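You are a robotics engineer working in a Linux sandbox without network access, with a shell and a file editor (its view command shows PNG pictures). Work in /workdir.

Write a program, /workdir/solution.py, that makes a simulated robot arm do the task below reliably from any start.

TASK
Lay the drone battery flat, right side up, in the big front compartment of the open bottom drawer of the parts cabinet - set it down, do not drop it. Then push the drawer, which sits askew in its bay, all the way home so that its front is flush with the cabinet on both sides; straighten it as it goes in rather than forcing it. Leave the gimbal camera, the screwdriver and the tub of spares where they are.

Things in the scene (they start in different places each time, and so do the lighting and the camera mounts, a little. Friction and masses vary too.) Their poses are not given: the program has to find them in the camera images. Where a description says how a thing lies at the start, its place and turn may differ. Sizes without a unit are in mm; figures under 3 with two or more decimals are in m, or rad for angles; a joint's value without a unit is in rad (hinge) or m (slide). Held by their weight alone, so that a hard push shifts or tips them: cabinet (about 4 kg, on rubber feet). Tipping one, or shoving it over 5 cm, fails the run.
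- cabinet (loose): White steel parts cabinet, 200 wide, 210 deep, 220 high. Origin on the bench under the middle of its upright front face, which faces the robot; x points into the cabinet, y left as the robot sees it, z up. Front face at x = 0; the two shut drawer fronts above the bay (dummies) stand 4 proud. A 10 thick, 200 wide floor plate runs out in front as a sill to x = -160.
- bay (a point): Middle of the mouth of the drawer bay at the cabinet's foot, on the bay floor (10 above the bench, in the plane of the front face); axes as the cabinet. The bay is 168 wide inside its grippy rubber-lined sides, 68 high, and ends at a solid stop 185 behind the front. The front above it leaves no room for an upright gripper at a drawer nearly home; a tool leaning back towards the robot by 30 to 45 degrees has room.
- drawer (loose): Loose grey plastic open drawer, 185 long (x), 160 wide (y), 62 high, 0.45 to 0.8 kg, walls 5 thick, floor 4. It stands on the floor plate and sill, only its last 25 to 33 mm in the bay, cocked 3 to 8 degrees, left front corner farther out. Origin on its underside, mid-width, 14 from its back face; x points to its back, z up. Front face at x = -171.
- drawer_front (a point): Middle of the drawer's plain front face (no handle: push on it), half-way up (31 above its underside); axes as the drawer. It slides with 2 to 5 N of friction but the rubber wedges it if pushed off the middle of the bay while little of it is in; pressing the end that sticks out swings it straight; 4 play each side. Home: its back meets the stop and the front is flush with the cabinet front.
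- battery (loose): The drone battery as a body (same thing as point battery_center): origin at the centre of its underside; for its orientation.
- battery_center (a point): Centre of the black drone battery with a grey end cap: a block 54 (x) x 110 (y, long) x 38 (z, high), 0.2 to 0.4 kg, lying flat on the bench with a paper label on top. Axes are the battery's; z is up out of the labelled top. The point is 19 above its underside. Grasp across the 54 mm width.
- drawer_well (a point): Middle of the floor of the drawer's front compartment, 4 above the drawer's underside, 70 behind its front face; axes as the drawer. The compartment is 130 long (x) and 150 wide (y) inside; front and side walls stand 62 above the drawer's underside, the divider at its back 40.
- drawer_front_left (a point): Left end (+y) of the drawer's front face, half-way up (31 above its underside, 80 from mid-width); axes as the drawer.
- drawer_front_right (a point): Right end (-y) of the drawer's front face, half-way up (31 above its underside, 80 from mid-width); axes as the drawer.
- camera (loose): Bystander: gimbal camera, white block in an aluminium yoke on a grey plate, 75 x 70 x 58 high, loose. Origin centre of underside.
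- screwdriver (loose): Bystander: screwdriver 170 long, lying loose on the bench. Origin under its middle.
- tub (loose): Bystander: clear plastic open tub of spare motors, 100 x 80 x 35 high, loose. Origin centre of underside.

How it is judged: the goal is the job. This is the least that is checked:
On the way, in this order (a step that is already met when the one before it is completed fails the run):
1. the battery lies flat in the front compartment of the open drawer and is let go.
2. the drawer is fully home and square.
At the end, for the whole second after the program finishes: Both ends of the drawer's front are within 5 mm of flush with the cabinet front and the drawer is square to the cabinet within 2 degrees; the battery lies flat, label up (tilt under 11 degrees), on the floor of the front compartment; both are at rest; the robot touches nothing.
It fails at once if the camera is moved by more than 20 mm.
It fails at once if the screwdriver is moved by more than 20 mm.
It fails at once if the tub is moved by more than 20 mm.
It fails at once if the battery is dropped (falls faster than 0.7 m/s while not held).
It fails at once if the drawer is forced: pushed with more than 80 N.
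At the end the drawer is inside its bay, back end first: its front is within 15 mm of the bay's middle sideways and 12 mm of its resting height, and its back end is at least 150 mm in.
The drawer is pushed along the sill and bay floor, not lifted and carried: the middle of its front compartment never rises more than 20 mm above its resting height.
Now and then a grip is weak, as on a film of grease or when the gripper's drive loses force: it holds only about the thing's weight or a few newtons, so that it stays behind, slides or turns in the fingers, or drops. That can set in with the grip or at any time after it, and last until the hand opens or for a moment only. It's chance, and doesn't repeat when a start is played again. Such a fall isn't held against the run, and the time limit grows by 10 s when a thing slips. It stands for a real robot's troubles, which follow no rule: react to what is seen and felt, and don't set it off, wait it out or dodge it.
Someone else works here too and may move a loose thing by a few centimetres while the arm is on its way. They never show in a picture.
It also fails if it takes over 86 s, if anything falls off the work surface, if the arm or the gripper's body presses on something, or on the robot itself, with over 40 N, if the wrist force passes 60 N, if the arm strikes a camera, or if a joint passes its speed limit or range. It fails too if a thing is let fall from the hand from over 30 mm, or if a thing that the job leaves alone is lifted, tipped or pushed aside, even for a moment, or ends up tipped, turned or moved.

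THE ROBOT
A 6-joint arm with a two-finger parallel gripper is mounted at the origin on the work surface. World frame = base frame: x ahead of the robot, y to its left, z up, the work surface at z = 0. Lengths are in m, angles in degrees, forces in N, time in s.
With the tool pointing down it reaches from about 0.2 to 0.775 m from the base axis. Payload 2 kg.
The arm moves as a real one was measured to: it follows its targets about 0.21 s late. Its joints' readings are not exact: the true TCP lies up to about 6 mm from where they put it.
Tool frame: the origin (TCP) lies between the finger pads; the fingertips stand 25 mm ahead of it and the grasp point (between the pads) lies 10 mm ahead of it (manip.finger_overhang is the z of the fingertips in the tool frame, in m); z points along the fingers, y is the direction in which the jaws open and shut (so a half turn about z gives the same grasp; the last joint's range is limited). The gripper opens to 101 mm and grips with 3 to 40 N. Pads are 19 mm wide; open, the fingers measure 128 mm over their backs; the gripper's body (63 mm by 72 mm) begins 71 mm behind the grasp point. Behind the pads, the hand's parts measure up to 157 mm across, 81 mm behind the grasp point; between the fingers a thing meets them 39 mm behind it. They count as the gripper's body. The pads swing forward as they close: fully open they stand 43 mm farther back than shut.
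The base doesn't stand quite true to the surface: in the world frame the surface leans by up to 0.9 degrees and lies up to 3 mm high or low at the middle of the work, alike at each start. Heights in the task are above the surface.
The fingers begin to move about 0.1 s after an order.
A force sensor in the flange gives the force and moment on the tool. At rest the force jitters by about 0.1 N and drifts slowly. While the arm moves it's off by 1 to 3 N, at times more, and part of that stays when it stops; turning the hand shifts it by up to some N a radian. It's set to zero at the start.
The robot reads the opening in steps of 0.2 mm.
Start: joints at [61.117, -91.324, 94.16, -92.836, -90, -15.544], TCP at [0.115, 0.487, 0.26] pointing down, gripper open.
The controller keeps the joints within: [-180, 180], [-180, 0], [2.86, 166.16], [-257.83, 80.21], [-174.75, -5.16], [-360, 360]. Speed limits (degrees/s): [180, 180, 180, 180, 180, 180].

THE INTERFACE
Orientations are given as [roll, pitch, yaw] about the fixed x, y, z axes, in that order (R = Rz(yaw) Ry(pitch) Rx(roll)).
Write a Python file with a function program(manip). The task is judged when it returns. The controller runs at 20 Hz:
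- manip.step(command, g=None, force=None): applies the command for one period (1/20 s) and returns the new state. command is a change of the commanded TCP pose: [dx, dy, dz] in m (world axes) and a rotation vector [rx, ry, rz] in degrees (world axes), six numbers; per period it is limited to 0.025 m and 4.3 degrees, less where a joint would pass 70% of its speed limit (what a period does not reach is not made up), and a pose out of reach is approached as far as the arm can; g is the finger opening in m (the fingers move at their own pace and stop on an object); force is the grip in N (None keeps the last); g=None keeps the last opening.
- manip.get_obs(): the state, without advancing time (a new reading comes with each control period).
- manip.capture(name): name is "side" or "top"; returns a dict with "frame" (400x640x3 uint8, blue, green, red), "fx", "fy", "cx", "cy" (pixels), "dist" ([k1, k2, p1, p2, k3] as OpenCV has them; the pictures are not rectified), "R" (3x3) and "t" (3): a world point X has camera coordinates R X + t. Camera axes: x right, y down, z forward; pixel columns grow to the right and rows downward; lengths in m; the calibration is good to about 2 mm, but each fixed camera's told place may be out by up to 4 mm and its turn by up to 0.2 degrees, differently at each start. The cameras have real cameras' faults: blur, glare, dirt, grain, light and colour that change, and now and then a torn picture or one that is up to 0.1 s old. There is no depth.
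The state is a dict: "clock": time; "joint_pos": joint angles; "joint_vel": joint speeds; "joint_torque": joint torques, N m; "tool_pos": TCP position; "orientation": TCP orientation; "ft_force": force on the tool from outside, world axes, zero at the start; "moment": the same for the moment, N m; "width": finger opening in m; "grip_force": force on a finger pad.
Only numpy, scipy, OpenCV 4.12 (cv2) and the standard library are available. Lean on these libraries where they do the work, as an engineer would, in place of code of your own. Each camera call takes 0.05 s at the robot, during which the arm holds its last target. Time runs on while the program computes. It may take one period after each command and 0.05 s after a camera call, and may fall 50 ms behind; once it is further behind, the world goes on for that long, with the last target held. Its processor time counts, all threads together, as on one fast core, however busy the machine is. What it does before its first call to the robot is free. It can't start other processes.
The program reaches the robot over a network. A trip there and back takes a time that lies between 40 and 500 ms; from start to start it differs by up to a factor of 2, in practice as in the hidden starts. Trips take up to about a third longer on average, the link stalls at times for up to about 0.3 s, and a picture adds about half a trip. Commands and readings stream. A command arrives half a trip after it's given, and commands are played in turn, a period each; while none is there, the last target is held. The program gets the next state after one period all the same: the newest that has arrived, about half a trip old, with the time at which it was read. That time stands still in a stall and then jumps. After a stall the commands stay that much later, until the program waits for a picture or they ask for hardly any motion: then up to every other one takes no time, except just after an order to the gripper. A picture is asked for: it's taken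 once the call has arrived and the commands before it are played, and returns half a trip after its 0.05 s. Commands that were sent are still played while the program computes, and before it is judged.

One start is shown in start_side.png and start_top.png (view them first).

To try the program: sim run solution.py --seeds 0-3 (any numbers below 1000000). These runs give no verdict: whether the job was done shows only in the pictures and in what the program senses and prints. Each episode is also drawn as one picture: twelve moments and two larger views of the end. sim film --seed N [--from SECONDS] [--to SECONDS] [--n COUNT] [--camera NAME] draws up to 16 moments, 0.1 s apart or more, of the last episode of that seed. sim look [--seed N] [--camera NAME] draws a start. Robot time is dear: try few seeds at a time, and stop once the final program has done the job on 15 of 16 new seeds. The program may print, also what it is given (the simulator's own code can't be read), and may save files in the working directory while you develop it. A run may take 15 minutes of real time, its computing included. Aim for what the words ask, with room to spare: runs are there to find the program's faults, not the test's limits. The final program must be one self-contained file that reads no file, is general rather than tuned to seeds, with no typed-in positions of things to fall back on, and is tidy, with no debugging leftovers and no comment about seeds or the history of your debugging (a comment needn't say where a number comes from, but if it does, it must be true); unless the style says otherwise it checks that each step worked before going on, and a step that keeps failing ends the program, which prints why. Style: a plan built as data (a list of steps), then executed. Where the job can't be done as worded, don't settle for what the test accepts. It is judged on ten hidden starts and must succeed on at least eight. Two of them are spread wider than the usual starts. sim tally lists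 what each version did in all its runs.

```bash
cd /workdir; ls -la; sim --help; nproc; python3 -c "import cv2,scipy,numpy;print(cv2.__version__,scipy.__version__,numpy.__version__)"; pip list 2>/dev/null
```

View /workdir/start_side.png

View /workdir/start_top.png

```text
total 652
drwxr-xr-x  3 agent agent   4096 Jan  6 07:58 .
drwxr-xr-x 23 root  root    4096 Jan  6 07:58 ..
drwxr-xr-x  2 agent agent   4096 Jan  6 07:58 pics
-rw-r--r--  1 agent agent 246816 Jan  1  1970 start_side.png
-rw-r--r--  1 agent agent 403969 Jan  1  1970 start_top.png
usage: sim [-h] {run,look,film,tally} ...

positional arguments:
  {run,look,film,tally}

options:
  -h, --help            show this help message and exit
4
4.12.0 1.16.1 2.3.5
```

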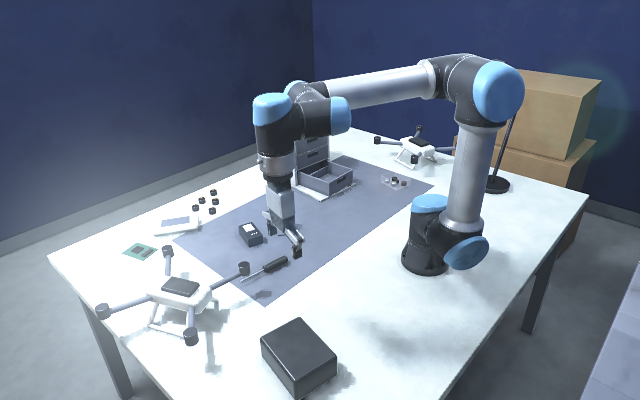

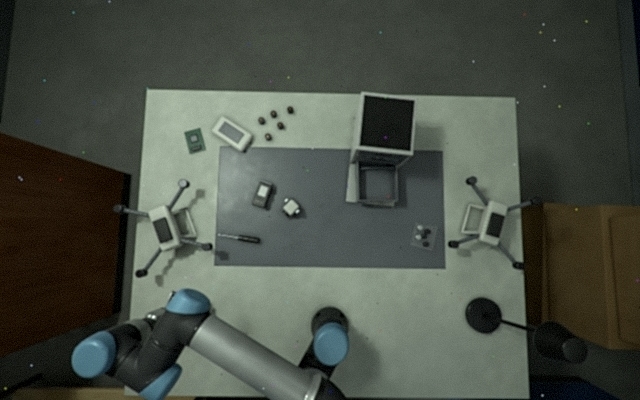

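```bash
cd /workdir; sim run --help; sim look --help; sim film --help; sim tally; ls pics; which sim; python3 -c "import matplotlib" 
```

```bash
cd /workdir; python3 -c "
import cv2
a=cv2.imread('start_top.png');b=cv2.imread('start_side.png');print(a.shape)
cv2.imwrite('pics/a.png',cv2.resize(a[80:280,200:460],None,fx=5,fy=5,interpolation=cv2.INTER_CUBIC))
cv2.imwrite('pics/b.png',cv2.resize(b[100:300,180:440],None,fx=5,fy=5,interpolation=cv2.INTER_CUBIC))"
```

View /workdir/pics/a.png

View /workdir/pics/b.png

```text
usage: sim run [-h] [--seeds SEEDS] [--film] program

positional arguments:
  program

options:
  -h, --help     show this help message and exit
  --seeds SEEDS
  --film
usage: sim look [-h] [--seed SEED] [--camera CAMERA]

options:
  -h, --help       show this help message and exit
  --seed SEED
  --camera CAMERA
usage: sim film [-h] [--seed SEED] [--from START] [--to STOP] [--n N]
                [--camera CAMERA]

options:
  -h, --help       show this help message and exit
  --seed SEED
  --from START
  --to STOP
  --n N
  --camera CAMERA
no runs yet
/bin/sim
Traceback (most recent call last):
  File "<string>", line 1, in <module>
    import matplotlib
ModuleNotFoundError: No module named 'matplotlib'
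```

```text
(400, 640, 3)
```

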